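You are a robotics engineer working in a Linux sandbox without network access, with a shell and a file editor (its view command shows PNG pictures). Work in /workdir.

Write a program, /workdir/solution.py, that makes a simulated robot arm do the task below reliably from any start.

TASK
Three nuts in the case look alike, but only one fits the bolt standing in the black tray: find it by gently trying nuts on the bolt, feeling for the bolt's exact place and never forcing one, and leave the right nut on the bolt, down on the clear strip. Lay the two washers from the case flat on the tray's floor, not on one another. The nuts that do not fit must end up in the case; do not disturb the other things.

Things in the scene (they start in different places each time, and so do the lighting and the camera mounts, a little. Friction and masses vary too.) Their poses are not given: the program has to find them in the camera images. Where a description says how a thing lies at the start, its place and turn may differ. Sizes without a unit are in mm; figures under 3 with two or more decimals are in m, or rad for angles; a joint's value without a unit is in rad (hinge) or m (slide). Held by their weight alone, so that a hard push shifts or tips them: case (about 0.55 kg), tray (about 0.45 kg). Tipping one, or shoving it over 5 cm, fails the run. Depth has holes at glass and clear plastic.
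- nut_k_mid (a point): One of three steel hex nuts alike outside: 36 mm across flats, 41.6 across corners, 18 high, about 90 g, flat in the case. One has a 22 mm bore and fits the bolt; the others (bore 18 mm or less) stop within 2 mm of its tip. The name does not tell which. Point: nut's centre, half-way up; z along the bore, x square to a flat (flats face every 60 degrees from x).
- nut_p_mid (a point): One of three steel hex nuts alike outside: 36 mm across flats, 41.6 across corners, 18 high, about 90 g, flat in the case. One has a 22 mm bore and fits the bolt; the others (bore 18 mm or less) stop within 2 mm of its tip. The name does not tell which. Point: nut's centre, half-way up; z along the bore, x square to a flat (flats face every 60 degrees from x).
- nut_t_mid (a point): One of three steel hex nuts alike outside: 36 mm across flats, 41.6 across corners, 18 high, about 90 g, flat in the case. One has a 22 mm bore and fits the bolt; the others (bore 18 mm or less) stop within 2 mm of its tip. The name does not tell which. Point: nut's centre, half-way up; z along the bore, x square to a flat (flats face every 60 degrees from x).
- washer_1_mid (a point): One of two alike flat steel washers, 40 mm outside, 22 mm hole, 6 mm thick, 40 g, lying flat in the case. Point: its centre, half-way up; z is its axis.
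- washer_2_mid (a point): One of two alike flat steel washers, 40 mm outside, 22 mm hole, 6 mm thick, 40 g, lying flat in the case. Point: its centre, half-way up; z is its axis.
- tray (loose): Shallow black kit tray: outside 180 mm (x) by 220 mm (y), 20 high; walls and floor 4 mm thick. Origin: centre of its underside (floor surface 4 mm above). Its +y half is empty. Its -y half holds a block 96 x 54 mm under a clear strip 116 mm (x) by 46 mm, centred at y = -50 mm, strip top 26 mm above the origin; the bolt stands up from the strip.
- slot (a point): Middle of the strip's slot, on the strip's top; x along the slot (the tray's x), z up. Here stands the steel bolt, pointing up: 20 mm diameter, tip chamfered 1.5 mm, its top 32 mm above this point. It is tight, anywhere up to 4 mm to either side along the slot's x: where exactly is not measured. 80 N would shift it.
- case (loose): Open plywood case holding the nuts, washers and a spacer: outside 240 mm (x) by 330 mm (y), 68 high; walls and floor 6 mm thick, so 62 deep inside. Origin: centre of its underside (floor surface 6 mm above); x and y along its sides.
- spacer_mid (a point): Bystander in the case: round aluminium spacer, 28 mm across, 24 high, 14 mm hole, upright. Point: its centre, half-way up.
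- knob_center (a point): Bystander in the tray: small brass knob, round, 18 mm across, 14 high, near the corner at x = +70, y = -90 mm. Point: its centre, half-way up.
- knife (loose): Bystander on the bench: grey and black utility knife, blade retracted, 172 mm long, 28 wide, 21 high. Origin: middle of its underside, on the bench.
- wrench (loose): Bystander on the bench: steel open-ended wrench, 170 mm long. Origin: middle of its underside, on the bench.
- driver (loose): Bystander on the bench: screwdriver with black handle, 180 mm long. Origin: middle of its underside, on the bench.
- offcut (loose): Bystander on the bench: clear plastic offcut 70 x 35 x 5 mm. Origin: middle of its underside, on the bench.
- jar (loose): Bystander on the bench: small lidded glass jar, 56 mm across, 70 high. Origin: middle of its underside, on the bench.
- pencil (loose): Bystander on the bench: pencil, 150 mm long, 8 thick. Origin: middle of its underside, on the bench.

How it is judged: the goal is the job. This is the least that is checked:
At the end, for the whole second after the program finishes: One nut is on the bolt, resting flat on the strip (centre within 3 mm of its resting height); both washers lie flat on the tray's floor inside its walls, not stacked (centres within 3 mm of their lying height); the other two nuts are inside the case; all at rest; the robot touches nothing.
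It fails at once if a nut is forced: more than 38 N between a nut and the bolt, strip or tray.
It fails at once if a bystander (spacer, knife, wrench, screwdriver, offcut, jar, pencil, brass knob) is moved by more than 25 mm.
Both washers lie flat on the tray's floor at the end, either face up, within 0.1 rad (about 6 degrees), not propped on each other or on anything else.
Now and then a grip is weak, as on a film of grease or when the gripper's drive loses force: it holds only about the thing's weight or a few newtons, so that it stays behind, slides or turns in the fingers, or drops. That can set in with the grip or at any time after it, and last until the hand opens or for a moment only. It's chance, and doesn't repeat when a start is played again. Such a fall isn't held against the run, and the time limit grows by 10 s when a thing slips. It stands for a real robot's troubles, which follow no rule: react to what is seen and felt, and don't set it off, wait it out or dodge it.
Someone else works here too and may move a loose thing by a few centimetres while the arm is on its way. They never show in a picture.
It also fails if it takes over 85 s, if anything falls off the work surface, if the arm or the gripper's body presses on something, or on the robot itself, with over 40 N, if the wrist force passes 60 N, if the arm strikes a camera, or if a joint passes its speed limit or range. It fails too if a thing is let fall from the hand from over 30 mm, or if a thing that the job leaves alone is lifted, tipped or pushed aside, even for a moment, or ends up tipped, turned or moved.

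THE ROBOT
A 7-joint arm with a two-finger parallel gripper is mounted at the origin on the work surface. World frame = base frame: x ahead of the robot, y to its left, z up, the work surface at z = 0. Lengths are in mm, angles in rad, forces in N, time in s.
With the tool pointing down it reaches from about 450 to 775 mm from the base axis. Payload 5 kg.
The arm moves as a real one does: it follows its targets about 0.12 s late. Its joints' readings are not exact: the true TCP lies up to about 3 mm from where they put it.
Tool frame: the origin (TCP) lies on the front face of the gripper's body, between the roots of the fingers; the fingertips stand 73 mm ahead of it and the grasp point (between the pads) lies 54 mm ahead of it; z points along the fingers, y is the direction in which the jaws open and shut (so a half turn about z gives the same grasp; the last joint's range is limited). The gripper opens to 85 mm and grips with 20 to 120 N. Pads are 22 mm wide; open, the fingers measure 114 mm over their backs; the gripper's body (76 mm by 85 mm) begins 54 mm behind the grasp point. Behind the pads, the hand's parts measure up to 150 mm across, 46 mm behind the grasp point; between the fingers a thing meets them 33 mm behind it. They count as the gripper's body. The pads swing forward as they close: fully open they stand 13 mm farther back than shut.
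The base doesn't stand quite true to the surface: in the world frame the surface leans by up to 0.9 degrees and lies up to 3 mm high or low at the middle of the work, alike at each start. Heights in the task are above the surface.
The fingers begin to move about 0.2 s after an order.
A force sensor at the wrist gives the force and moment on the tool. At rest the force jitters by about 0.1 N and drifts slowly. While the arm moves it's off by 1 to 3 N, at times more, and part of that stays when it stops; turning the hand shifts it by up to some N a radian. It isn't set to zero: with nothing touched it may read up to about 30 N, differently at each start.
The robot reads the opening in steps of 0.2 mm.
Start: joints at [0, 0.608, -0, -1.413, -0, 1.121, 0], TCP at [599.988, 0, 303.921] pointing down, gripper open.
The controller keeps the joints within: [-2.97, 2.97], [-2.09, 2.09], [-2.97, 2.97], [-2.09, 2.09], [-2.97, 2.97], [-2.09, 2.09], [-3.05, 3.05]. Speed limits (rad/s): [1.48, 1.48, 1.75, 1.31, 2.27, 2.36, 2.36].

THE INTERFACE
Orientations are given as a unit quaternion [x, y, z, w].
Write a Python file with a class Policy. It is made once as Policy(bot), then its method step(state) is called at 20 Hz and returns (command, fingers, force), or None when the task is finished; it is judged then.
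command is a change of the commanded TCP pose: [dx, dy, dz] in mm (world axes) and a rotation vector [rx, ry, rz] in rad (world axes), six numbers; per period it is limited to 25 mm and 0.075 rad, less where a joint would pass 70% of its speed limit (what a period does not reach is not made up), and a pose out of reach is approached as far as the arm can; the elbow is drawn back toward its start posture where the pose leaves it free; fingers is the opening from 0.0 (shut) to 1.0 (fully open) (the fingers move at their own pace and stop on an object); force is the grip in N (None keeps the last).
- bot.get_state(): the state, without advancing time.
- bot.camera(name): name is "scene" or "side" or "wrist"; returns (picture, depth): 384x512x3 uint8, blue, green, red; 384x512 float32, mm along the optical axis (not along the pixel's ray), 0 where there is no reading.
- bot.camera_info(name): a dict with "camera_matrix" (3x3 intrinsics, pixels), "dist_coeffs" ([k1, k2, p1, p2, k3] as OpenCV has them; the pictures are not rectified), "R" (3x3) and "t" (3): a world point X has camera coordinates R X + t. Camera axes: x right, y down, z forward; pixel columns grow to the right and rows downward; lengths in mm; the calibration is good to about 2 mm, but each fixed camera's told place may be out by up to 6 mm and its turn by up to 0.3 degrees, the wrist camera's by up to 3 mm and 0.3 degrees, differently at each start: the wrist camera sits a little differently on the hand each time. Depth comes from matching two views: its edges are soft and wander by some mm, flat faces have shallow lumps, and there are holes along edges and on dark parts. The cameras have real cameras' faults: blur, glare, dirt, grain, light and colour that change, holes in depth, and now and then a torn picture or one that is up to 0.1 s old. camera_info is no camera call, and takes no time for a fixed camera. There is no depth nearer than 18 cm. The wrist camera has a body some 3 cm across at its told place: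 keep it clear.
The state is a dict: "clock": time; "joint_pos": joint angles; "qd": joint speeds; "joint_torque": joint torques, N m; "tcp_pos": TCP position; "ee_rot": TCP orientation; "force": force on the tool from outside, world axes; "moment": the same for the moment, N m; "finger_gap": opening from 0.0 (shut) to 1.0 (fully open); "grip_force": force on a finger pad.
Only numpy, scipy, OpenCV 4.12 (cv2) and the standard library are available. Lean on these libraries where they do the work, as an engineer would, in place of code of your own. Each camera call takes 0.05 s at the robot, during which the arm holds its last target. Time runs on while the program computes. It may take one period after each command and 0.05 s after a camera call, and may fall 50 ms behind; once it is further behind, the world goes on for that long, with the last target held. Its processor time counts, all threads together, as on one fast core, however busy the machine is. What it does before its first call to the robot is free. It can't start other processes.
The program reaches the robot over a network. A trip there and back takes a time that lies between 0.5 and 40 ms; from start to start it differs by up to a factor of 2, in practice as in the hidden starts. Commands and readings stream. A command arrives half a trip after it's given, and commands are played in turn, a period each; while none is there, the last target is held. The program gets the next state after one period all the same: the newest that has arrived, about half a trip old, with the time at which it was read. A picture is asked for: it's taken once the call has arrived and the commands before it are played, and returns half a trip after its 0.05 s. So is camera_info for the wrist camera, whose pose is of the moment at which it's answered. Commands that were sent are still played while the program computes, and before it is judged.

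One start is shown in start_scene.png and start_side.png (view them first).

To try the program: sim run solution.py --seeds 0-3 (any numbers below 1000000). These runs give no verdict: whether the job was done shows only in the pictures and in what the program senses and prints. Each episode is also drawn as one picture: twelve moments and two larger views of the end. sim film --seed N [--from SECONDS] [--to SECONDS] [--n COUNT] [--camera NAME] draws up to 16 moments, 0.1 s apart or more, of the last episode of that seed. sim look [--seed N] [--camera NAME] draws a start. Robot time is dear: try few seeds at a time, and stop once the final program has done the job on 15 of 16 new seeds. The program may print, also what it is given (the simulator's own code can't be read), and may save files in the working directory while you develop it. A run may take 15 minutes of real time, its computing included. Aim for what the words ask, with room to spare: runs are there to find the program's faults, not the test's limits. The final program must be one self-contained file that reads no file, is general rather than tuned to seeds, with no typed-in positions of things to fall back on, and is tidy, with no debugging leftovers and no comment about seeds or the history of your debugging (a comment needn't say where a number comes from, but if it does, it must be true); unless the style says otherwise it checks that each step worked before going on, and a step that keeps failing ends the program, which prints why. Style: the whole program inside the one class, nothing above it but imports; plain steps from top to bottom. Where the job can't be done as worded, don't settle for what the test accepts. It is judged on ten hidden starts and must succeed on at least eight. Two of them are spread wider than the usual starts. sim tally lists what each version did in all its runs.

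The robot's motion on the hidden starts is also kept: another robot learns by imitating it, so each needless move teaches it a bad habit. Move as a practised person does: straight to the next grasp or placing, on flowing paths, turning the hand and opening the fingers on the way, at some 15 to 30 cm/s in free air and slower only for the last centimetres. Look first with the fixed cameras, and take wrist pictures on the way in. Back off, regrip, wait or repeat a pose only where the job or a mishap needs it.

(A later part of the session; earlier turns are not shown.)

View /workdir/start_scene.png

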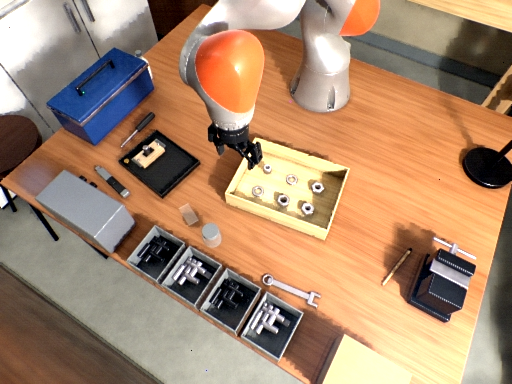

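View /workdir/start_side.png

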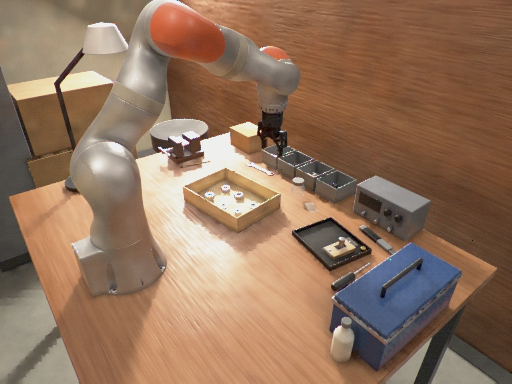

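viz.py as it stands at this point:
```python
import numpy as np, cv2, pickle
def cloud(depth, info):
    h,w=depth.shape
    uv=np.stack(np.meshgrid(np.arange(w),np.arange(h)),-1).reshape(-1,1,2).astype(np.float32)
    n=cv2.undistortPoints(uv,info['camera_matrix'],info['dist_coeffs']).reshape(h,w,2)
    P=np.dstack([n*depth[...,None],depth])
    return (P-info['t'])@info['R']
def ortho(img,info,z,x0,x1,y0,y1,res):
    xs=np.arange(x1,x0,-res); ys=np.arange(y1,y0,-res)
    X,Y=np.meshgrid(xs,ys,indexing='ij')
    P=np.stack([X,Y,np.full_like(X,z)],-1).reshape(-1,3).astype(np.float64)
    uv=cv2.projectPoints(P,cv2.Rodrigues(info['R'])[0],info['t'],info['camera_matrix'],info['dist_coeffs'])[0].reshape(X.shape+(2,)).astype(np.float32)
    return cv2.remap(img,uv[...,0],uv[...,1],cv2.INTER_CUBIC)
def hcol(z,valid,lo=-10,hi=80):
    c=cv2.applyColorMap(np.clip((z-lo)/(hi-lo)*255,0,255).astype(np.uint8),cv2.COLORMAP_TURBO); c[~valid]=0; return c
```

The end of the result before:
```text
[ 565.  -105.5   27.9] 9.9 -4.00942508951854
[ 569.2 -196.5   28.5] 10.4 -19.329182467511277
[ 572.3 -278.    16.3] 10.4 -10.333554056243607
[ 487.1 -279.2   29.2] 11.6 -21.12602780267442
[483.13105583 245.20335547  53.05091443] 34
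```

```bash
cd /workdir; cat > probe1.py <<'E'
import numpy as np, pickle
from scipy.spatial.transform import Rotation as Ro
class Policy:
    def __init__(s, bot):
        s.bot=bot; s.log=[]; s.pics=[]; s.g=s.run(); s.open=1.0; s.tag=''
    def step(s, st):
        s.st=st
        try: c=next(s.g)
        except StopIteration:
            pickle.dump((s.log,s.pics),open('/workdir/data/p1.pkl','wb')); return None
        s.log.append(dict(st,cmd=s.p.copy(),tag=s.tag,open=s.open))
        return c,s.open,40
    def pic(s,name,info=False):
        t0=s.bot.get_state(); im=s.bot.camera('wrist'); t1=s.bot.get_state()
        i=s.bot.camera_info('wrist') if info else None
        s.pics.append((name,im,t0,t1,i,s.bot.get_state()))
    def go(s,p,T,yaw=None,pic=0):
        p0=s.p.copy(); y0=s.yaw; n=int(T*20); yaw=y0 if yaw is None else yaw
        for k in range(1,n+1):
            u=(1-np.cos(np.pi*k/n))/2; q=p0+(np.array(p)-p0)*u; y=y0+(yaw-y0)*u
            c=np.r_[q-s.p,0,0,y-s.yaw]; s.p=q; s.yaw=y; yield c
            if pic and k%pic==0: s.pic('mov')
    def wait(s,T):
        for k in range(int(T*20)): yield np.zeros(6)
    def touch(s,v,F,zmin):
        yield from s.wait(.4); f0=s.st['force'].copy()
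        while s.st['force'][2]-f0[2]<F and s.p[2]>zmin:
            s.p[2]-=v/20; yield np.r_[0,0,-v/20,0,0,0]
        yield from s.wait(.6)
    def run(s):
        s.p=s.st['tcp_pos'].copy(); s.yaw=0
        s.pic('start',True); s.tag='move'
        yield from s.go([520,-200,270],1.5,pic=3)
        yield from s.wait(.5)
        for k in range(4): s.pic('over',k==0)
        s.open=54/85; s.tag='move2'
        yield from s.go([569,-196.5,200],.8,np.radians(-19.3+30))
        yield from s.wait(.5)
        for k in range(4): s.pic('nut200',k==0)
        yield from s.go([569,-196.5,170],.4); yield from s.wait(.3)
        for k in range(2): s.pic('nut170')
        yield from s.go([569,-196.5,90],.8); s.tag='floor54'
        yield from s.touch(8,6,70)
        s.tag='up'
        yield from s.go(s.p+[0,0,5],.3); s.tag='close'; s.open=0
        yield from s.wait(1.2); s.tag='lift'
        yield from s.go([569,-196.5,200],.8); yield from s.wait(.3); s.pic('held'); s.tag='carry'
        yield from s.go([483,245,250],2.4,0); yield from s.wait(.5)
        for k in range(3): s.pic('bolt250')
        yield from s.go([460,245,220],.5); yield from s.wait(.5)
        for k in range(3): s.pic('bolt220')
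        for j,(dx,dy) in enumerate(((0,0),(8,0),(0,8),(-8,0))):
            s.tag='m'
            yield from s.go([483+dx,245+dy,140],1 if j==0 else .5); s.tag='bolt%d'%j
            yield from s.touch(10,5,120); s.tag='m'
            yield from s.go([483+dx,245+dy,140],.4)
        yield from s.go([483,245,200],.5)
        yield from s.go([569,-196.5,200],2.2,np.radians(-19.3+30))
        yield from s.go([569,-196.5,92],.8); s.tag='put'
        yield from s.touch(20,4,70); s.open=54/85; s.tag='open'
        yield from s.wait(.8)
        yield from s.go([569,-196.5,200],.8,pic=4);yield from s.wait(.4); s.pic('after')
E
sim run probe1.py --seeds 3; ls pics
python3 - <<'E'
import pickle,numpy as np
np.set_printoptions(precision=2,suppress=True,linewidth=200)
log,pics=pickle.load(open('/workdir/data/p1.pkl','rb'))
for p in pics: print(p[0],p[2]['clock'],p[3]['clock'],p[5]['clock'],p[2]['tcp_pos'],p[3]['tcp_pos'])
for l in log:
    if l['tag'] in('floor54','up','close','lift','bolt0','bolt1','put','open') or 0: print(l['tag'],round(l['clock'],3),l['cmd'],l['tcp_pos'],l['force'],np.round(l['moment']*1000),round(l['finger_gap']*85,1),round(l['grip_force'],1))
E
```

```text
seed 3: stopped at 32.52 s: the force at the wrist passed 60 N (32.52 s)
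  peaks (forces smoothed over 0.04 s; joint_speed as a share of its limit): {'wrist_N': 60.78, 'joint_speed': 0.41}
seed 3 drawn, picture: /workdir/pics/film_9_3.png
1 run
film_9_3.png
look_1.png
look_2.png
Traceback (most recent call last):
  File "<stdin>", line 3, in <module>
FileNotFoundError: [Errno 2] No such file or directory: '/workdir/data/p1.pkl'
```

View /workdir/pics/film_9_3.png

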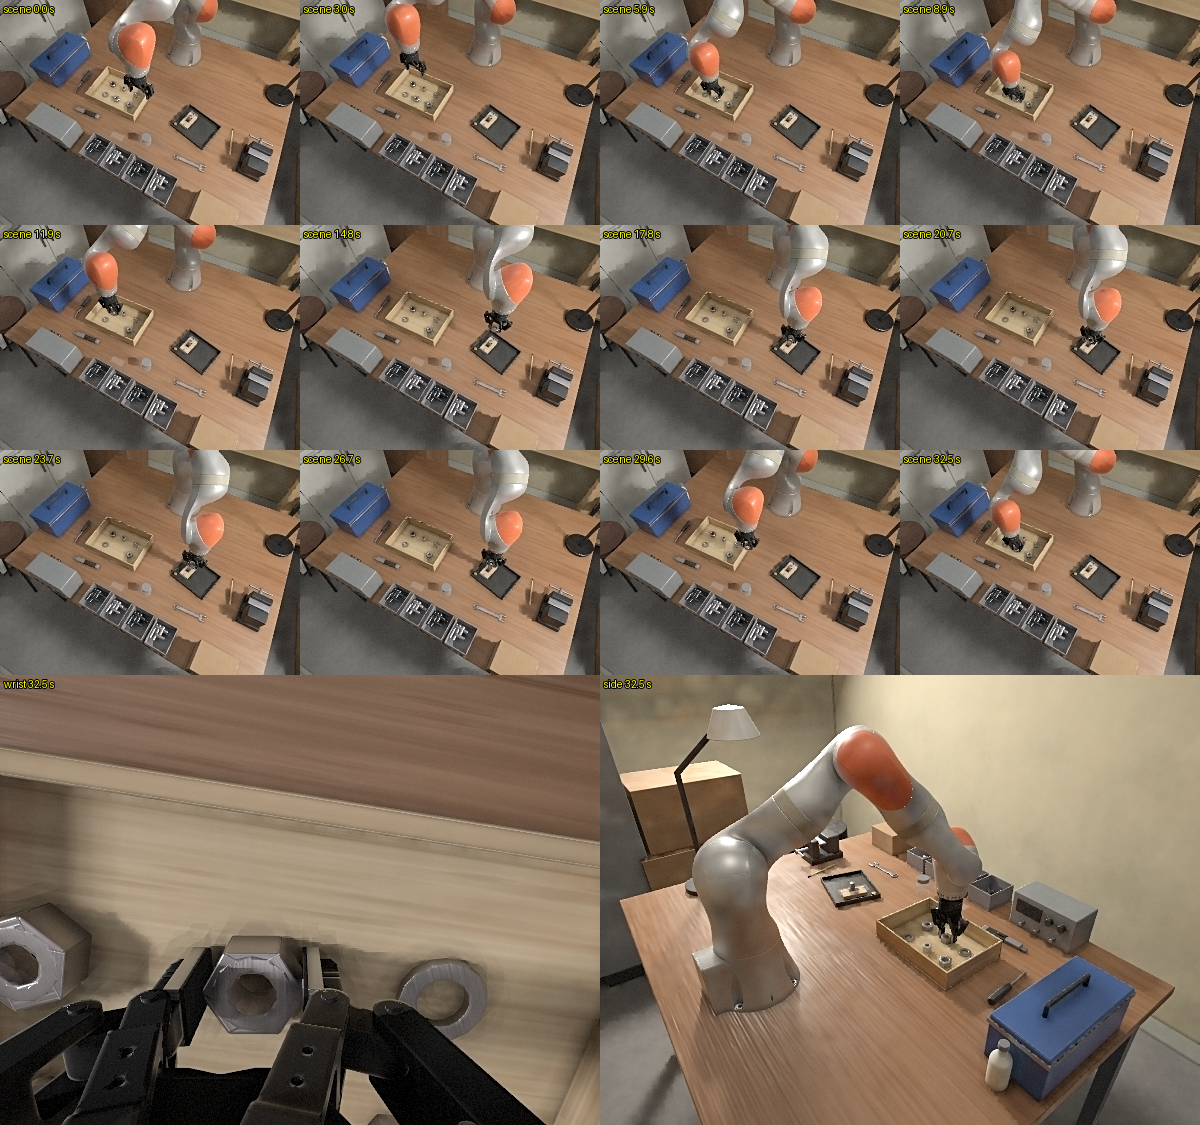

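```bash
cd /workdir; python3 - <<'E'
s=open('probe1.py').read()
s=s.replace("s.open=1.0;","s.open=1.0; s.f=open('/workdir/data/p1.pkl','wb');")
s=s.replace("pickle.dump((s.log,s.pics),open('/workdir/data/p1.pkl','wb')); return None","return None")
s=s.replace("s.log.append(dict(st,cmd=s.p.copy(),tag=s.tag,open=s.open))","pickle.dump(dict(st,cmd=s.p.copy(),tag=s.tag,open=s.open),s.f); s.f.flush()")
s=s.replace("s.pics.append((name,im,t0,t1,i,s.bot.get_state()))","pickle.dump((name,im,t0,t1,i,s.bot.get_state()),s.f)")
s=s.replace("-19.3+30","-19.3").replace("touch(20,4,70)","touch(6,3,70)").replace("touch(10,5,120)","touch(6,3,120)").replace("touch(8,6,70)","touch(6,3,70)").replace("return c,s.open,40","return c,s.open,25")
open('probe1.py','w').write(s)
open('viz.py','a').write('''
def load(fn):
    f=open(fn,'rb'); log=[];pics=[]
    while True:
        try: o=pickle.load(f)
        except Exception: return log,pics
        (log if isinstance(o,dict) else pics).append(o)
np.set_printoptions(precision=2,suppress=True,linewidth=200)
''')
E
sim run probe1.py --seeds 3
python3 - <<'E'
from viz import *
log,pics=load('/workdir/data/p1.pkl')
for p in pics: print(p[0],p[2]['clock'],p[3]['clock'],p[5]['clock'],p[2]['tcp_pos'],p[3]['tcp_pos'])
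for l in log:
    if l['tag'] in('floor54','up','close','lift','bolt0','put','open') or 0: print(l['tag'],round(l['clock'],3),l['cmd'][2].round(2),l['tcp_pos'],l['force'],np.round(l['moment']*1000),round(l['finger_gap']*85,1),round(l['grip_force'],1))
E
```

```text
seed 3: ran (40.49 s)
  peaks (forces smoothed over 0.04 s; joint_speed as a share of its limit): {'wrist_N': 26.15, 'joint_speed': 0.37}
seed 3 drawn, picture: /workdir/pics/film_10_3.png
1 run
start 0.0 0.0583 0.0667 [599.99   0.01 303.92] [599.99  -0.01 303.93]
mov 0.2167 0.2833 0.2833 [599.72  -0.71 303.83] [598.9   -2.6  303.42]
mov 0.4333 0.5 0.5 [596.71  -8.1  302.5 ] [594.52 -13.69 301.56]
mov 0.65 0.7167 0.7167 [590.2  -24.45 299.72] [586.75 -33.19 298.27]
mov 0.8667 0.9333 0.9333 [580.74 -48.25 295.72] [576.39 -59.25 293.86]
mov 1.0833 1.1417 1.1417 [569.26 -77.05 290.83] [565.01 -87.78 289.03]
mov 1.2917 1.35 1.35 [ 556.88 -108.09  285.6 ] [ 552.59 -118.87  283.77]
mov 1.5 1.5667 1.5667 [ 544.77 -138.36  280.47] [ 540.35 -149.42  278.57]
mov 1.7167 1.7833 1.7833 [ 534.09 -164.95  275.95] [ 530.6  -173.7   274.48]
mov 1.9333 2.0 2.0 [ 526.01 -185.11  272.54] [ 523.72 -190.73  271.58]
mov 2.15 2.2167 2.2167 [ 521.21 -196.97  270.51] [ 520.46 -198.86  270.2 ]
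over 2.7167 2.775 2.7833 [ 519.99 -200.01  269.99] [ 520.   -200.02  270.01]
over 2.7833 2.85 2.85 [ 520.   -200.01  270.02] [ 519.98 -200.03  270.01]
over 2.85 2.9083 2.9083 [ 519.98 -200.03  270.01] [ 519.99 -200.04  270.01]
over 2.9083 2.9667 2.9667 [ 519.99 -200.04  270.01] [ 520.   -200.07  270.01]
nut200 4.2667 4.325 4.3333 [ 569.   -196.52  200.01] [ 568.99 -196.5   200.  ]
nut200 4.3333 4.3917 4.3917 [ 569.   -196.53  200.  ] [ 569.   -196.54  200.03]
nut200 4.3917 4.4583 4.4583 [ 569.   -196.54  200.03] [ 568.99 -196.52  199.99]
nut200 4.4583 4.5167 4.5167 [ 568.99 -196.52  199.99] [ 568.99 -196.57  200.02]
nut170 5.2167 5.2833 5.2833 [ 568.99 -196.49  170.02] [ 568.99 -196.54  170.02]
nut170 5.2833 5.3417 5.3417 [ 568.99 -196.54  170.02] [ 569.01 -196.49  170.01]
held 12.1417 12.2 12.2 [ 568.99 -196.5   199.96] [ 569.   -196.5   199.98]
bolt250 15.1 15.1583 15.1583 [482.99 244.99 249.98] [482.97 244.99 249.97]
bolt250 15.1583 15.225 15.225 [482.97 244.99 249.97] [482.97 244.99 249.97]
bolt250 15.225 15.2833 15.2833 [482.97 244.99 249.97] [482.96 245.   249.99]
bolt220 16.2833 16.35 16.35 [459.98 244.96 219.98] [460.   244.98 219.98]
bolt220 16.35 16.4083 16.4083 [460.   244.98 219.98] [459.98 244.99 219.99]
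bolt220 16.4083 16.4667 16.4667 [459.98 244.99 219.99] [459.98 244.98 219.98]
mov 37.8667 37.9333 37.9333 [ 568.82 -196.47   84.28] [ 568.87 -196.47   90.8 ]
mov 38.1333 38.2 38.2 [ 568.88 -196.48  114.1 ] [ 569.05 -196.54  127.9 ]
mov 38.4 38.4667 38.4667 [ 569.   -196.5   159.06] [ 569.13 -196.58  172.08]
mov 38.6667 38.7333 38.7333 [ 569.05 -196.55  192.8 ] [ 569.11 -196.57  197.46]
after 39.1333 39.1917 39.1917 [ 568.98 -196.55  199.99] [ 569.   -196.49  200.  ]
floor54 6.142 90.0 [ 568.92 -196.49   95.17] [ 3.81 -0.88 -0.83] [  9. -63.  24.] 54.0 0.0
floor54 6.192 90.0 [ 568.88 -196.48   92.4 ] [ 4.1  -0.52 -0.69] [  2. -45.  23.] 54.0 0.0
floor54 6.242 90.0 [ 568.87 -196.46   90.92] [ 3.45 -0.04 -0.22] [ -5. -55.  25.] 54.0 0.0
floor54 6.292 90.0 [ 568.9  -196.48   90.33] [ 3.91 -0.08 -0.01] [  4. -48.   9.] 54.0 0.0
floor54 6.342 90.0 [ 568.96 -196.52   90.14] [ 4.02 -0.23  0.19] [ -8. -60.  25.] 54.0 0.0
floor54 6.392 90.0 [ 568.98 -196.5    90.05] [ 4.08 -0.15  0.19] [-13. -43.  17.] 54.0 0.0
floor54 6.442 90.0 [ 568.97 -196.52   90.02] [ 4.1  -0.17  0.21] [  4. -54.  -5.] 54.0 0.0
floor54 6.492 90.0 [ 569.   -196.51   90.03] [ 4.08 -0.22  0.34] [ -2. -65.  26.] 54.0 0.0
floor54 6.542 89.7 [ 568.98 -196.51   89.99] [ 4.02 -0.18  0.34] [-19. -49.  23.] 54.0 0.0
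floor54 6.592 89.4 [ 568.99 -196.55   90.  ] [ 4.09 -0.19  0.4 ] [ -7. -61.   2.] 54.0 0.0
floor54 6.642 89.1 [ 569.02 -196.5    89.94] [ 4.02 -0.05  0.57] [ -6. -51.  15.] 54.0 0.0
floor54 6.692 88.8 [ 569.01 -196.52   89.75] [3.95 0.07 0.36] [ 10. -52.  20.] 54.0 0.0
floor54 6.742 88.5 [ 569.   -196.51   89.49] [ 4.11 -0.04  0.46] [ -3. -49.  -5.] 54.0 0.0
floor54 6.792 88.2 [ 569.01 -196.5    89.23] [ 4.1  -0.08  0.16] [  0. -46.  13.] 54.0 0.0
floor54 6.842 87.9 [ 568.99 -196.52   88.92] [ 3.84 -0.13  0.04] [ 14. -45.  18.] 54.0 0.0
floor54 6.892 87.6 [ 569.01 -196.51   88.62] [ 3.97 -0.26 -0.04] [ -6. -50.  15.] 54.0 0.0
floor54 6.942 87.3 [ 569.01 -196.51   88.32] [ 3.8  -0.07  0.2 ] [ -5. -47.  11.] 54.0 0.0
floor54 6.992 87.0 [ 569.   -196.49   88.  ] [ 4.13 -0.24  0.08] [ -6. -42.   9.] 54.0 0.0
floor54 7.042 86.7 [ 569.01 -196.51   87.73] [ 3.88 -0.52  0.24] [ -2. -53.  26.] 54.0 0.0
floor54 7.092 86.4 [ 569.02 -196.5    87.43] [ 4.11 -0.31  0.4 ] [-16. -43.  11.] 54.0 0.0
floor54 7.142 86.1 [ 569.   -196.52   87.12] [ 4.05 -0.31 -0.1 ] [-12. -47.  16.] 54.0 0.0
floor54 7.192 85.8 [ 569.   -196.52   86.81] [ 3.86 -0.38  0.18] [ -8. -42.  13.] 54.0 0.0
floor54 7.242 85.5 [ 569.   -196.52   86.53] [ 4.23 -0.27  0.1 ] [  4. -59.  10.] 54.0 0.0
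floor54 7.292 85.2 [ 569.   -196.55   86.22] [ 3.81 -0.48  0.09] [ -9. -57.  10.] 54.0 0.0
floor54 7.342 84.9 [ 569.01 -196.52   85.91] [ 3.87 -0.44  0.31] [ -1. -41.  18.] 54.0 0.0
floor54 7.392 84.6 [ 569.   -196.53   85.62] [ 3.78 -0.35  0.06] [ -1. -47.  21.] 54.0 0.0
floor54 7.442 84.3 [ 568.98 -196.52   85.31] [ 3.78 -0.28  0.14] [ -4. -40.  13.] 54.0 0.0
floor54 7.492 84.0 [ 569.   -196.52   85.01] [ 3.98 -0.37  0.09] [-13. -53.   1.] 54.0 0.0
floor54 7.542 83.7 [ 568.99 -196.55   84.73] [ 4.08 -0.34  0.06] [ -2. -40.  11.] 54.0 0.0
floor54 7.592 83.4 [ 569.   -196.5    84.39] [ 3.93 -0.4   0.08] [-15. -48.  19.] 54.0 0.0
floor54 7.642 83.1 [ 568.99 -196.52   84.12] [ 3.88 -0.37  0.14] [-13. -55.  10.] 54.0 0.0
floor54 7.692 82.8 [ 568.99 -196.53   83.82] [ 3.89 -0.33  0.1 ] [  9. -36.  25.] 54.0 0.0
floor54 7.742 82.5 [ 569.02 -196.52   83.53] [ 3.98 -0.38  0.21] [ -7. -49.  24.] 54.0 0.0
floor54 7.792 82.2 [ 568.98 -196.52   83.21] [ 3.81 -0.41  0.14] [-16. -63.  15.] 54.0 0.0
floor54 7.842 81.9 [ 568.97 -196.51   82.91] [ 3.85 -0.48  0.17] [  1. -37.  25.] 54.0 0.0
floor54 7.892 81.6 [ 569.   -196.53   82.61] [ 3.93 -0.3   0.37] [-14. -47.   8.] 54.0 0.0
floor54 7.942 81.3 [ 568.99 -196.52   82.31] [ 3.88 -0.18  0.34] [  8. -37.  28.] 54.0 0.0
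floor54 7.992 81.0 [ 569.02 -196.53   82.04] [ 3.82 -0.19  0.17] [-14. -58.  26.] 54.0 0.0
floor54 8.042 80.7 [ 569.01 -196.51   81.73] [ 3.95 -0.19  0.25] [ -9. -59.  35.] 54.0 0.0
floor54 8.092 80.4 [ 568.99 -196.51   81.41] [ 4.04 -0.17  0.33] [ -8. -38.  15.] 54.0 0.0
floor54 8.142 80.1 [ 569.01 -196.52   81.13] [ 3.83 -0.3   0.31] [-15. -42.  21.] 54.0 0.0
floor54 8.192 79.8 [ 569.   -196.51   80.82] [ 3.88 -0.53 -0.01] [ -9. -51.  12.] 54.0 0.0
floor54 8.242 79.5 [ 569.01 -196.53   80.52] [ 3.87 -0.28 -0.08] [  1. -63.   8.] 54.0 0.0
floor54 8.292 79.2 [ 568.99 -196.48   80.23] [ 3.85 -0.13  0.3 ] [  4. -53.  11.] 54.0 0.0
floor54 8.342 78.9 [ 568.99 -196.5    79.91] [ 3.95 -0.5   0.17] [-17. -47.  -9.] 54.0 0.0
floor54 8.392 78.6 [ 569.   -196.51   79.6 ] [ 3.83 -0.62  0.35] [ -0. -38.   7.] 54.0 0.0
floor54 8.442 78.3 [ 569.02 -196.51   79.33] [ 4.05 -0.28  0.2 ] [-17. -44.   8.] 54.0 0.0
floor54 8.492 78.0 [ 568.97 -196.54   79.  ] [ 3.93 -0.36 -0.06] [-12. -41.  14.] 54.0 0.0
floor54 8.542 77.7 [ 568.98 -196.52   78.72] [ 3.99 -0.3  -0.13] [  4. -41.  10.] 54.0 0.0
floor54 8.592 77.4 [ 568.97 -196.5    78.39] [ 4.06 -0.16  0.03] [ -0. -43.   1.] 54.0 0.0
floor54 8.642 77.1 [ 568.99 -196.52   78.13] [ 3.84  0.   -0.04] [  6. -41.   6.] 54.0 0.0
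floor54 8.692 76.8 [ 569.01 -196.53   77.83] [4.   0.01 0.06] [ -3. -50.   6.] 54.0 0.0
floor54 8.742 76.5 [ 568.99 -196.52   77.52] [ 3.91  0.09 -0.06] [ -3. -50.   7.] 54.0 0.0
floor54 8.792 76.2 [ 568.99 -196.54   77.22] [3.9  0.02 0.05] [ -4. -55.  11.] 54.0 0.0
floor54 8.842 75.9 [ 569.   -196.51   76.92] [ 3.74  0.05 -0.04] [ -4. -52.  20.] 54.0 0.0
floor54 8.892 75.6 [ 568.98 -196.53   76.61] [ 4.04 -0.1  -0.03] [  4. -54.  20.] 54.0 0.0
floor54 8.942 75.6 [ 569.03 -196.51   76.38] [2.15 0.44 9.06] [-136.  457.  -47.] 54.0 4.5
floor54 8.992 75.6 [ 569.04 -196.56   76.27] [ 0.02  1.47 17.13] [-153. 1032. -104.] 54.0 8.5
floor54 9.042 75.6 [ 569.05 -196.56   76.19] [-1.5   2.21 21.63] [-152. 1367. -148.] 54.0 10.8
floor54 9.092 75.6 [ 569.09 -196.6    76.19] [-2.07  2.34 22.94] [-126. 1486. -190.] 54.0 11.4
floor54 9.142 75.6 [ 569.08 -196.59   76.17] [-2.27  2.35 23.26] [-128. 1538. -173.] 54.0 11.6
floor54 9.192 75.6 [ 569.09 -196.6    76.2 ] [-2.3   2.37 23.33] [-105. 1564. -172.] 54.0 11.6
floor54 9.242 75.6 [ 569.07 -196.59   76.18] [-2.37  2.41 23.4 ] [-114. 1560. -189.] 54.0 11.6
floor54 9.292 75.6 [ 569.11 -196.59   76.18] [-2.37  2.42 23.38] [-131. 1575. -188.] 54.0 11.6
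floor54 9.342 75.6 [ 569.1  -196.58   76.19] [-2.41  2.43 23.38] [-127. 1563. -183.] 54.0 11.6
floor54 9.392 75.6 [ 569.05 -196.62   76.15] [-2.36  2.43 23.34] [-114. 1553. -194.] 54.0 11.6
floor54 9.442 75.6 [ 569.1  -196.61   76.18] [-2.33  2.43 23.4 ] [-115. 1564. -184.] 54.0 11.6
floor54 9.492 75.6 [ 569.07 -196.6    76.18] [-2.38  2.41 23.37] [-116. 1553. -183.] 54.0 11.6
up 9.542 75.93 [ 569.06 -196.61   76.17] [-2.4   2.44 23.32] [-118. 1566. -194.] 54.0 11.6
up 9.592 76.85 [ 569.06 -196.6    76.14] [-2.39  2.36 23.42] [-115. 1547. -176.] 54.0 11.6
up 9.642 78.1 [ 569.04 -196.57   76.22] [-1.72  2.38 19.57] [ -48. 1379. -166.] 54.0 9.8
up 9.692 79.35 [ 569.03 -196.56   76.43] [1.43 1.12 6.37] [118. 563. -75.] 54.0 3.1
up 9.742 80.27 [ 568.99 -196.52   76.86] [ 4.21 -0.28 -0.05] [  9. -73.  21.] 54.0 0.0
up 9.792 80.6 [ 568.98 -196.53   77.79] [ 3.67  0.21 -0.01] [ -4. -39.  19.] 54.0 0.0
close 9.842 80.6 [ 569.01 -196.49   78.87] [ 3.9  -0.33  0.23] [ 15. -45.   9.] 54.0 0.0
close 9.892 80.6 [ 569.01 -196.52   79.74] [ 4.11 -0.32  0.44] [ -3. -38.  15.] 54.0 0.0
close 9.942 80.6 [ 569.03 -196.51   80.26] [ 3.92 -0.36  0.63] [ -6. -49.  17.] 54.0 0.0
close 9.992 80.6 [ 569.03 -196.53   80.49] [ 3.88 -0.22  0.07] [ -6. -41.  15.] 54.0 0.0
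close 10.042 80.6 [ 569.   -196.51   80.56] [ 3.93 -0.02  0.24] [-19. -60.  11.] 54.0 0.0
close 10.092 80.6 [ 568.99 -196.51   80.58] [ 3.95 -0.11  0.16] [ 12. -41.  24.] 49.3 0.0
close 10.142 80.6 [ 568.98 -196.51   80.59] [ 3.87 -0.11  0.15] [-10. -55.  12.] 42.1 0.0
close 10.192 80.6 [ 569.02 -196.56   80.64] [-0.74 -0.91 23.25] [-131.  905.    3.] 35.3 27.6
close 10.242 80.6 [ 569.09 -196.59   80.76] [ 3.96 -0.6   4.37] [-126.   -4.    5.] 35.2 25.3
close 10.292 80.6 [ 569.07 -196.57   80.73] [ 3.71 -0.49  4.24] [-78.  30.  28.] 35.2 25.3
close 10.342 80.6 [ 569.07 -196.55   80.72] [ 3.62 -0.45  4.05] [-78.  45.  24.] 35.2 25.3
close 10.392 80.6 [ 569.1  -196.61   80.76] [ 3.64 -0.42  4.15] [-86.  18.  13.] 35.2 25.3
close 10.442 80.6 [ 569.09 -196.57   80.73] [ 3.63 -0.47  4.07] [-77.  20.  29.] 35.2 25.3
close 10.492 80.6 [ 569.09 -196.54   80.74] [ 3.55 -0.49  4.24] [-84.  30.  21.] 35.2 25.3
close 10.542 80.6 [ 569.09 -196.57   80.74] [ 3.68 -0.37  4.3 ] [-90.  29.  21.] 35.2 25.3
close 10.592 80.6 [ 569.1  -196.59   80.77] [ 3.61 -0.41  4.14] [-96.  22.  12.] 35.2 25.3
close 10.642 80.6 [ 569.09 -196.59   80.75] [ 3.59 -0.49  4.08] [-93.  15.  17.] 35.2 25.3
close 10.692 80.6 [ 569.09 -196.59   80.73] [ 3.69 -0.49  4.11] [-96.  39.  20.] 35.2 25.3
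close 10.742 80.6 [ 569.08 -196.58   80.73] [ 3.71 -0.5   4.08] [-86.  26.  26.] 35.2 25.3
close 10.792 80.6 [ 569.09 -196.57   80.75] [ 3.58 -0.44  4.08] [-104.   37.   23.] 35.2 25.3
close 10.842 80.6 [ 569.07 -196.61   80.72] [ 3.68 -0.57  4.01] [-92.  46.  10.] 35.2 25.3
close 10.892 80.6 [ 569.09 -196.59   80.75] [ 3.64 -0.64  4.02] [-132.   38.   21.] 35.2 25.3
close 10.942 80.6 [ 569.09 -196.61   80.75] [ 3.64 -0.8   4.09] [-139.   44.   29.] 35.2 25.3
close 10.992 80.6 [ 569.08 -196.59   80.73] [ 3.57 -0.76  4.02] [-162.   48.   19.] 35.2 25.3
lift 11.042 81.75 [ 569.09 -196.57   80.75] [ 3.51 -0.84  4.1 ] [-178.   54.   11.] 35.2 25.3
lift 11.092 85.14 [ 569.04 -196.6    80.71] [ 3.6  -0.97  3.73] [-207.   48.   16.] 35.2 25.3
lift 11.142 90.66 [ 569.02 -196.58   80.93] [ 4.01 -0.22 -1.63] [ -6. -70.  21.] 35.2 25.0
lift 11.192 98.09 [ 568.88 -196.51   82.05] [ 4.06  0.32 -2.21] [ 16. -61.  17.] 35.2 25.0
lift 11.242 107.13 [ 568.82 -196.46   84.83] [ 3.25  0.35 -2.15] [  9. -43.   5.] 35.2 25.0
lift 11.292 117.45 [ 568.8  -196.45   89.6 ] [ 3.23 -0.27 -3.01] [  1. -38.   7.] 35.2 25.0
lift 11.342 128.65 [ 568.85 -196.47   96.22] [ 3.77 -0.4  -1.88] [ 10. -49.  17.] 35.2 25.0
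lift 11.392 140.3 [ 568.84 -196.48  104.46] [ 4.07 -0.21 -2.55] [ -6. -47.  12.] 35.2 25.0
lift 11.442 151.95 [ 568.94 -196.51  114.16] [ 3.11  0.44 -1.37] [  2. -46.  13.] 35.2 25.0
lift 11.492 163.15 [ 569.   -196.54  124.81] [ 2.98 -0.34 -1.37] [ -2. -36.  16.] 35.2 25.0
lift 11.542 173.47 [ 569.07 -196.51  136.04] [ 3.37  0.42 -0.45] [ -8. -52.  17.] 35.2 25.0
lift 11.592 182.51 [ 569.11 -196.57  147.46] [ 3.85 -0.05 -0.66] [  4. -33.  11.] 35.2 25.0
lift 11.642 189.94 [ 569.14 -196.57  158.58] [ 4.92 -1.24 -0.19] [-12. -58.  13.] 35.2 25.0
lift 11.692 195.46 [ 569.18 -196.56  169.02] [4.28 0.53 0.23] [  6. -36.   2.] 35.2 25.0
lift 11.742 198.85 [ 569.19 -196.57  178.34] [ 4.33  0.87 -0.5 ] [  3. -55.   3.] 35.2 25.0
lift 11.792 200.0 [ 569.19 -196.58  186.2 ] [2.76 0.17 0.21] [-10. -66.  18.] 35.2 25.0
lift 11.842 200.0 [ 569.19 -196.56  192.29] [4.07 0.46 0.09] [ 11. -42.  19.] 35.2 25.0
lift 11.892 200.0 [ 569.17 -196.59  196.41] [ 4.89 -0.02  0.97] [-22. -48.  27.] 35.2 25.0
lift 11.942 200.0 [ 569.14 -196.56  198.57] [4.4  0.43 0.37] [ -6. -43.  14.] 35.2 25.0
lift 11.992 200.0 [ 569.08 -196.54  199.48] [ 4.16  0.07 -0.52] [-11. -54.  -1.] 35.2 25.0
lift 12.042 200.0 [ 569.05 -196.54  199.83] [ 3.92 -0.14 -0.69] [ -1. -45.  15.] 35.2 25.0
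lift 12.092 200.0 [ 568.99 -196.5   199.89] [ 4.   -0.17 -0.72] [-17. -56.  10.] 35.2 25.0
bolt0 17.467 140.0 [481.94 244.96 143.35] [ 4.53 -0.45 -1.92] [  7. -61. -21.] 35.2 25.0
bolt0 17.517 140.0 [482.44 244.98 141.57] [ 4.14  0.15 -2.01] [ 18. -74.  -2.] 35.2 25.0
bolt0 17.567 140.0 [482.73 244.94 140.62] [ 3.96  0.07 -1.27] [ -2. -63.  12.] 35.2 25.0
bolt0 17.617 140.0 [482.85 244.95 140.19] [ 4.04  0.04 -0.76] [ -5. -60.   4.] 35.2 25.0
bolt0 17.667 140.0 [482.91 244.95 140.03] [ 4.18 -0.26 -0.74] [  3. -65.  28.] 35.2 25.0
bolt0 17.717 140.0 [482.95 244.99 140.01] [ 4.03 -0.03 -0.54] [ -3. -50.  19.] 35.2 25.0
bolt0 17.767 140.0 [482.97 245.   140.  ] [ 4.15 -0.03 -0.59] [  4. -68.  10.] 35.2 25.0
bolt0 17.817 140.0 [482.97 244.97 139.99] [ 4.03 -0.   -0.54] [  4. -53.   1.] 35.2 25.0
bolt0 17.867 139.7 [482.97 244.99 139.99] [ 4.   -0.06 -0.61] [  4. -59.   4.] 35.2 25.0
bolt0 17.917 139.4 [482.98 244.97 139.98] [ 4.07  0.01 -0.55] [ 10. -54.   9.] 35.2 25.0
bolt0 17.967 139.1 [482.99 244.96 139.9 ] [ 4.1  -0.16 -0.44] [  1. -57.   5.] 35.2 25.0
bolt0 18.017 138.8 [482.98 244.99 139.74] [ 3.96 -0.28 -0.47] [  3. -56.   2.] 35.2 25.0
bolt0 18.067 138.5 [482.98 244.97 139.49] [ 3.88 -0.31 -0.49] [ -7. -54.  -2.] 35.2 25.0
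bolt0 18.117 138.2 [483.01 244.97 139.2 ] [ 3.89 -0.25 -0.57] [  0. -65.  10.] 35.2 25.0
bolt0 18.167 137.9 [482.98 244.96 138.89] [ 4.28 -0.55 -0.54] [ 14. -45.   1.] 35.2 25.0
bolt0 18.217 137.6 [482.96 244.96 138.58] [ 4.41 -0.49 -0.41] [  2. -85.   0.] 35.2 25.0
bolt0 18.267 137.3 [482.98 245.   138.29] [ 4.28 -0.07 -0.56] [  1. -58.   5.] 35.2 25.0
bolt0 18.317 137.0 [482.96 244.98 138.01] [ 4.39 -0.06 -0.25] [ -0. -74.   1.] 35.2 25.0
bolt0 18.367 136.7 [482.97 244.95 137.69] [ 4.14 -0.14 -0.43] [-17. -54.  -6.] 35.2 25.0
bolt0 18.417 136.4 [482.99 244.93 137.39] [ 3.97 -0.28 -0.45] [  2. -55.   4.] 35.2 25.0
bolt0 18.467 136.1 [482.99 245.   137.11] [ 4.07 -0.21 -0.61] [-18. -53. -11.] 35.2 25.0
bolt0 18.517 135.8 [483.   244.97 136.81] [ 4.47 -0.53 -0.39] [ -4. -69.  -1.] 35.2 25.0
bolt0 18.567 135.5 [482.96 244.96 136.47] [ 4.36 -0.25 -0.49] [  1. -66.  18.] 35.2 25.0
bolt0 18.617 135.2 [482.97 245.02 136.19] [ 4.35 -0.1  -0.65] [ -4. -59. -11.] 35.2 25.0
bolt0 18.667 134.9 [482.95 244.97 135.89] [ 3.98  0.06 -0.59] [ -5. -47.   3.] 35.2 25.0
bolt0 18.717 134.6 [482.98 244.98 135.61] [ 3.97 -0.05 -0.76] [-18. -49.  28.] 35.2 25.0
bolt0 18.767 134.3 [482.97 245.   135.31] [ 3.91  0.06 -0.64] [-17. -42.  -8.] 35.2 25.0
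bolt0 18.817 134.0 [482.99 244.99 135.01] [ 4.08 -0.09 -0.74] [ -4. -44.  21.] 35.2 25.0
bolt0 18.867 133.7 [482.99 244.96 134.7 ] [ 3.96  0.06 -0.54] [  0. -58.   7.] 35.2 25.0
bolt0 18.917 133.4 [482.99 244.97 134.39] [ 4.13 -0.06 -0.46] [ -3. -52.   1.] 35.2 25.0
bolt0 18.967 133.1 [482.96 244.97 134.08] [ 4.08  0.15 -0.43] [ 12. -60.   6.] 35.2 25.0
bolt0 19.017 132.8 [482.98 245.01 133.81] [ 3.93  0.05 -0.63] [  7. -39.  10.] 35.2 25.0
bolt0 19.067 132.5 [482.96 244.98 133.5 ] [ 4.21 -0.21 -0.63] [  1. -41.   1.] 35.2 25.0
bolt0 19.117 132.2 [482.98 244.98 133.2 ] [ 3.93 -0.08 -0.57] [  6. -60.  -2.] 35.2 25.0
bolt0 19.167 131.9 [482.97 244.95 132.88] [ 4.09 -0.2  -0.73] [ -7. -63.   9.] 35.2 25.0
bolt0 19.217 131.6 [482.98 244.96 132.61] [ 3.89 -0.2  -0.61] [  0. -57.   9.] 35.2 25.0
bolt0 19.267 131.3 [482.99 244.99 132.31] [ 3.7  -0.15 -0.25] [ -5. -49.   5.] 35.2 25.0
bolt0 19.317 131.3 [482.95 245.   132.01] [ 3.09 -0.6   4.71] [-59. 118.   4.] 35.2 25.6
bolt0 19.367 131.3 [483.   245.02 131.82] [ 1.65 -1.05 10.21] [-170.  388.   20.] 35.2 26.2
bolt0 19.417 131.3 [483.05 245.03 131.7 ] [ 1.62 -1.25 13.16] [-166.  404.   -4.] 35.2 26.5
bolt0 19.467 131.3 [483.07 245.02 131.64] [ 1.05 -1.25 13.94] [-240.  528.    5.] 35.2 26.6
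bolt0 19.517 131.3 [483.07 245.07 131.64] [ 0.9  -1.46 14.41] [-239.  546.    4.] 35.2 26.7
bolt0 19.567 131.3 [483.08 245.07 131.63] [ 0.8 -1.4 14.4] [-233.  556.   11.] 35.2 26.7
bolt0 19.617 131.3 [483.06 245.07 131.63] [ 0.79 -1.42 14.51] [-230.  561.   13.] 35.2 26.7
bolt0 19.667 131.3 [483.07 245.07 131.62] [ 0.76 -1.46 14.42] [-238.  556.   -6.] 35.2 26.7
bolt0 19.717 131.3 [483.05 245.07 131.61] [ 0.89 -1.42 14.56] [-237.  562.   -4.] 35.2 26.7
bolt0 19.767 131.3 [483.05 245.04 131.61] [ 0.82 -1.46 14.57] [-241.  580.   -6.] 35.2 26.7
bolt0 19.817 131.3 [483.07 245.09 131.63] [ 0.76 -1.45 14.53] [-246.  567.    3.] 35.2 26.7
bolt0 19.867 131.3 [483.09 245.04 131.63] [ 0.77 -1.46 14.44] [-242.  574.   -5.] 35.2 26.7
put 33.867 92.0 [ 568.87 -196.52   99.01] [ 3.9   1.04 -1.94] [ -7. -59.  13.] 35.2 25.0
put 33.917 92.0 [ 568.81 -196.45   95.24] [ 4.38 -0.11 -2.57] [-11. -59.   7.] 35.2 25.0
put 33.967 92.0 [ 568.82 -196.44   93.25] [ 4.26  0.09 -1.44] [  2. -36.  16.] 35.2 25.0
put 34.017 92.0 [ 568.83 -196.47   92.41] [ 4.03 -0.39 -0.85] [ -8. -57.  27.] 35.2 25.0
put 34.067 92.0 [ 568.9  -196.48   92.11] [ 4.14 -0.21 -0.76] [-20. -50.  15.] 35.2 25.0
put 34.117 92.0 [ 568.91 -196.52   92.03] [ 4.21 -0.1  -0.62] [ -4. -58.  24.] 35.2 25.0
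put 34.167 92.0 [ 568.94 -196.51   91.98] [ 4.04 -0.13 -0.59] [-13. -61.  30.] 35.2 25.0
put 34.217 92.0 [ 568.96 -196.49   91.99] [ 4.11 -0.06 -0.59] [  2. -62.  26.] 35.2 25.0
put 34.267 91.7 [ 568.95 -196.54   91.98] [ 4.27 -0.06 -0.54] [  9. -51.  25.] 35.2 25.0
put 34.317 91.4 [ 568.96 -196.5    91.96] [ 4.15  0.02 -0.58] [ 20. -58.  30.] 35.2 25.0
put 34.367 91.1 [ 568.99 -196.5    91.93] [ 4.09 -0.1  -0.5 ] [  7. -50.  16.] 35.2 25.0
put 34.417 90.8 [ 568.96 -196.51   91.72] [ 4.03  0.06 -0.7 ] [ -6. -51.  25.] 35.2 25.0
put 34.467 90.5 [ 568.96 -196.51   91.46] [ 4.05  0.07 -0.45] [ -2. -42.  23.] 35.2 25.0
put 34.517 90.2 [ 568.98 -196.53   91.2 ] [ 4.17  0.22 -0.5 ] [ -1. -57.  18.] 35.2 25.0
put 34.567 89.9 [ 568.96 -196.52   90.9 ] [ 4.3  -0.17 -0.77] [  2. -57.  39.] 35.2 25.0
put 34.617 89.6 [ 568.96 -196.52   90.59] [ 4.34 -0.05 -0.81] [ -8. -49.  32.] 35.2 25.0
put 34.667 89.3 [ 568.95 -196.51   90.27] [ 4.29  0.01 -0.61] [-16. -60.   3.] 35.2 25.0
put 34.717 89.0 [ 568.97 -196.51   90.01] [ 4.26 -0.08 -0.81] [  4. -57.  26.] 35.2 25.0
put 34.767 88.7 [ 568.94 -196.53   89.67] [ 3.98  0.06 -0.66] [  3. -47.  24.] 35.2 25.0
put 34.817 88.4 [ 568.95 -196.51   89.37] [ 4.3   0.06 -0.58] [-18. -45.   5.] 35.2 25.0
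put 34.867 88.1 [ 568.97 -196.52   89.09] [ 4.15 -0.15 -0.57] [ -5. -40.  19.] 35.2 25.0
put 34.917 87.8 [ 568.97 -196.51   88.81] [ 4.37 -0.11 -0.42] [-10. -53.  25.] 35.2 25.0
put 34.967 87.5 [ 568.95 -196.52   88.49] [ 4.32 -0.02 -0.47] [ -3. -56.  22.] 35.2 25.0
put 35.017 87.2 [ 568.96 -196.53   88.19] [ 4.12 -0.02 -0.75] [  5. -40.  13.] 35.2 25.0
put 35.067 86.9 [ 568.94 -196.53   87.9 ] [ 3.8  -0.05 -0.64] [ -5. -55.  27.] 35.2 25.0
put 35.117 86.6 [ 568.97 -196.54   87.59] [ 4.08 -0.25 -0.55] [ -8. -66.  21.] 35.2 25.0
put 35.167 86.3 [ 568.98 -196.5    87.3 ] [ 3.88 -0.38 -0.58] [ 14. -69.  37.] 35.2 25.0
put 35.217 86.0 [ 568.98 -196.5    87.01] [ 4.12 -0.27 -0.74] [ -8. -44.   5.] 35.2 25.0
put 35.267 85.7 [ 568.96 -196.52   86.7 ] [ 3.98 -0.06 -0.77] [  0. -43.  23.] 35.2 25.0
put 35.317 85.4 [ 568.94 -196.54   86.4 ] [ 4.   -0.17 -0.4 ] [ -2. -56.  -6.] 35.2 25.0
put 35.367 85.1 [ 568.96 -196.51   86.09] [ 4.44 -0.13 -0.28] [ -4. -60.  26.] 35.2 25.0
put 35.417 84.8 [ 568.97 -196.51   85.8 ] [ 3.82 -0.06 -0.27] [  9. -52.  13.] 35.2 25.0
put 35.467 84.5 [ 568.96 -196.51   85.48] [ 4.05 -0.1  -0.38] [ -7. -51.  12.] 35.2 25.0
put 35.517 84.2 [ 568.97 -196.5    85.19] [ 3.78 -0.03 -0.46] [ -9. -50.  15.] 35.2 25.0
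put 35.567 83.9 [ 568.98 -196.51   84.89] [ 4.07  0.1  -0.26] [-13. -62.   4.] 35.2 25.0
put 35.617 83.6 [ 568.95 -196.51   84.58] [ 4.   -0.25 -0.65] [ 13. -66.   9.] 35.2 25.0
put 35.667 83.3 [ 568.95 -196.5    84.29] [ 4.53 -0.35 -0.3 ] [ -2. -49.  31.] 35.2 25.0
put 35.717 83.0 [ 568.98 -196.52   84.01] [ 4.35 -0.36 -0.28] [ -1. -71.  30.] 35.2 25.0
put 35.767 82.7 [ 568.97 -196.51   83.69] [ 4.25 -0.35 -0.29] [-14. -59.  21.] 35.2 25.0
put 35.817 82.4 [ 568.97 -196.49   83.38] [ 4.32 -0.18 -0.32] [  8. -53.  24.] 35.2 25.0
put 35.867 82.1 [ 568.96 -196.5    83.09] [ 4.25 -0.32 -0.55] [-21. -59.  18.] 35.2 25.0
put 35.917 81.8 [ 568.98 -196.49   82.8 ] [ 4.12  0.12 -0.4 ] [ 17. -49.  20.] 35.2 25.0
put 35.967 81.5 [ 568.98 -196.49   82.48] [ 4.02 -0.15 -0.37] [ -5. -67.  12.] 35.2 25.0
put 36.017 81.2 [ 568.96 -196.5    82.19] [ 4.21 -0.05 -0.48] [  7. -59.  24.] 35.2 25.0
put 36.067 80.9 [ 568.96 -196.5    81.88] [ 4.14 -0.04 -0.4 ] [ -8. -63.  11.] 35.2 25.0
put 36.117 80.6 [ 568.97 -196.5    81.59] [ 4.07  0.12 -0.49] [ -2. -50.   4.] 35.2 25.0
put 36.167 80.3 [ 568.97 -196.5    81.29] [ 3.9  -0.05 -0.64] [ 18. -54.  29.] 35.2 25.0
put 36.217 80.0 [ 568.95 -196.5    80.97] [ 3.99 -0.08 -0.57] [  7. -40.  20.] 35.2 25.0
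put 36.267 80.0 [ 568.96 -196.51   80.7 ] [2.06 0.57 8.92] [104. 425.  30.] 35.2 26.0
put 36.317 80.0 [ 568.99 -196.55   80.65] [-1.01  1.64 18.44] [ 343. 1070.   10.] 35.2 27.1
put 36.367 80.0 [ 569.01 -196.53   80.61] [-2.79  2.26 23.33] [ 478. 1403.   19.] 35.2 27.6
put 36.417 80.0 [ 569.02 -196.51   80.57] [-3.36  2.44 24.61] [ 515. 1541.    6.] 35.2 27.8
put 36.467 80.0 [ 569.02 -196.55   80.6 ] [-3.59  2.34 24.99] [ 516. 1580.   12.] 35.2 27.8
put 36.517 80.0 [ 569.02 -196.55   80.61] [-3.69  2.55 25.13] [ 533. 1582.   34.] 35.2 27.8
put 36.567 80.0 [ 569.04 -196.55   80.6 ] [-3.71  2.54 25.25] [ 537. 1609.   18.] 35.2 27.8
put 36.617 80.0 [ 569.06 -196.52   80.62] [-3.86  2.5  25.12] [ 528. 1585.   25.] 35.2 27.8
put 36.667 80.0 [ 569.04 -196.53   80.58] [-3.77  2.47 25.22] [ 531. 1603.    5.] 35.2 27.8
put 36.717 80.0 [ 569.04 -196.52   80.59] [-3.7   2.52 25.19] [ 535. 1601.   15.] 35.2 27.8
put 36.767 80.0 [ 569.03 -196.54   80.59] [-3.63  2.56 25.17] [ 522. 1607.    6.] 35.2 27.8
put 36.817 80.0 [ 569.02 -196.52   80.57] [-3.66  2.51 25.18] [ 512. 1610.   32.] 35.2 27.8
open 36.867 80.0 [ 569.03 -196.53   80.6 ] [-3.75  2.51 25.16] [ 522. 1604.    4.] 35.2 27.8
open 36.917 80.0 [ 569.02 -196.56   80.6 ] [-3.78  2.53 25.17] [ 522. 1589.   22.] 35.2 27.8
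open 36.967 80.0 [ 569.03 -196.56   80.6 ] [-3.63  2.47 25.13] [ 516. 1612.   14.] 35.2 27.8
open 37.017 80.0 [ 569.02 -196.54   80.59] [-3.69  2.53 25.14] [ 524. 1600.   32.] 35.2 27.8
open 37.067 80.0 [ 569.01 -196.55   80.56] [-3.81  2.39 25.15] [ 510. 1606.   37.] 35.2 27.8
open 37.117 80.0 [ 569.07 -196.56   80.3 ] [ 4.65 -0.22  0.17] [ -3. -76.  17.] 40.0 0.0
open 37.167 80.0 [ 569.01 -196.53   80.08] [ 4.11 -0.05  0.09] [-11. -59.  22.] 47.2 0.0
open 37.217 80.0 [ 569.   -196.5    80.03] [ 4.08 -0.08  0.33] [  1. -56.  22.] 53.4 0.0
open 37.267 80.0 [ 568.98 -196.54   80.01] [ 4.11 -0.13  0.29] [ -8. -51.  20.] 54.0 0.0
open 37.317 80.0 [ 568.98 -196.51   79.99] [4.13 0.02 0.37] [ -8. -37.  23.] 54.0 0.0
open 37.367 80.0 [ 568.99 -196.5    79.99] [ 4.05 -0.14  0.42] [  9. -51.  23.] 54.0 0.0
open 37.417 80.0 [ 568.98 -196.54   80.  ] [ 4.01 -0.09  0.31] [  3. -62.   9.] 54.0 0.0
open 37.467 80.0 [ 568.97 -196.53   80.  ] [ 4.13 -0.13  0.41] [  3. -58.  15.] 54.0 0.0
open 37.517 80.0 [ 569.   -196.51   80.01] [ 4.11 -0.13  0.31] [  3. -58.   5.] 54.0 0.0
open 37.567 80.0 [ 568.98 -196.54   80.01] [ 4.02 -0.17  0.34] [-15. -54.  31.] 54.0 0.0
open 37.617 80.0 [ 569.   -196.51   80.01] [ 4.09 -0.16  0.33] [ -5. -52.  20.] 54.0 0.0
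open 37.667 81.15 [ 568.99 -196.51   80.02] [ 4.04 -0.18  0.34] [ 12. -55.   5.] 54.0 0.0
open 37.717 84.57 [ 568.98 -196.5    80.01] [ 4.13 -0.2   0.27] [-18. -67.  19.] 54.0 0.0
open 37.767 90.11 [ 568.95 -196.51   80.26] [ 4.29 -0.13 -0.39] [  0. -53.   6.] 54.0 0.0
open 37.817 97.57 [ 568.89 -196.48   81.44] [ 4.24 -0.16 -0.75] [ 18. -39.   5.] 54.0 0.0
open 37.867 106.67 [ 568.82 -196.47   84.28] [ 3.61 -0.04 -1.29] [ -8. -49.  18.] 54.0 0.0
open 37.983 117.04 [ 569.1  -196.6    94.85] [ 5.29 -0.1   1.65] [-23. -83.  15.] 54.0 0.0
open 38.033 128.29 [ 568.94 -196.54   98.56] [ 4.51 -0.38 -1.96] [ -7. -54.  10.] 54.0 0.0
open 38.083 140.0 [ 568.8  -196.47  105.11] [ 4.76 -0.11 -1.87] [ -7. -53.  11.] 54.0 0.0
open 38.133 151.71 [ 568.88 -196.48  114.1 ] [ 4.2   0.39 -1.85] [-23. -57.  14.] 54.0 0.0
open 38.25 162.96 [ 569.34 -196.66  135.2 ] [ 4.58 -0.09  3.51] [ -19. -114.   25.] 54.0 0.0
open 38.3 173.33 [ 569.08 -196.57  140.81] [ 4.32  0.7  -1.76] [ 11. -42.  28.] 54.0 0.0
open 38.35 182.43 [ 568.92 -196.51  149.1 ] [ 2.7   0.88 -1.53] [  0. -60.  18.] 54.0 0.0
open 38.4 189.89 [ 569.   -196.5   159.06] [3.01 0.73 0.16] [ -1. -51.  14.] 54.0 0.0
open 38.517 195.43 [ 569.33 -196.61  178.36] [ 4.7  -0.28  3.87] [ -9. -73.  17.] 54.0 0.0
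open 38.567 198.85 [ 569.1  -196.56  182.56] [ 4.22 -0.19 -0.6 ] [ -3. -40.  20.] 54.0 0.0
open 38.617 200.0 [ 568.99 -196.51  187.73] [ 3.87 -0.71  1.05] [  4. -52.  26.] 54.0 0.0
open 38.667 200.0 [ 569.05 -196.55  192.8 ] [ 4.06 -0.4   1.51] [ 21. -58.  24.] 54.0 0.0
open 38.783 200.0 [ 569.12 -196.55  199.04] [3.41 0.02 1.01] [ -3. -58.  22.] 54.0 0.0
open 38.833 200.0 [ 569.07 -196.57  199.67] [ 3.77 -0.14  0.36] [ -8. -36.   9.] 54.0 0.0
open 38.883 200.0 [ 569.04 -196.51  199.91] [ 3.75 -0.26  0.4 ] [ -5. -51.  14.] 54.0 0.0
open 38.933 200.0 [ 568.99 -196.51  199.96] [ 3.65 -0.22  0.17] [ -1. -54.  15.] 54.0 0.0
open 38.983 200.0 [ 568.98 -196.54  199.98] [ 3.82 -0.13  0.3 ] [  4. -47.  12.] 54.0 0.0
open 39.033 200.0 [ 568.98 -196.51  199.99] [ 3.92 -0.07  0.23] [  1. -52.  21.] 54.0 0.0
open 39.083 200.0 [ 568.97 -196.52  200.  ] [ 3.87 -0.2   0.25] [  2. -49.  12.] 54.0 0.0
```

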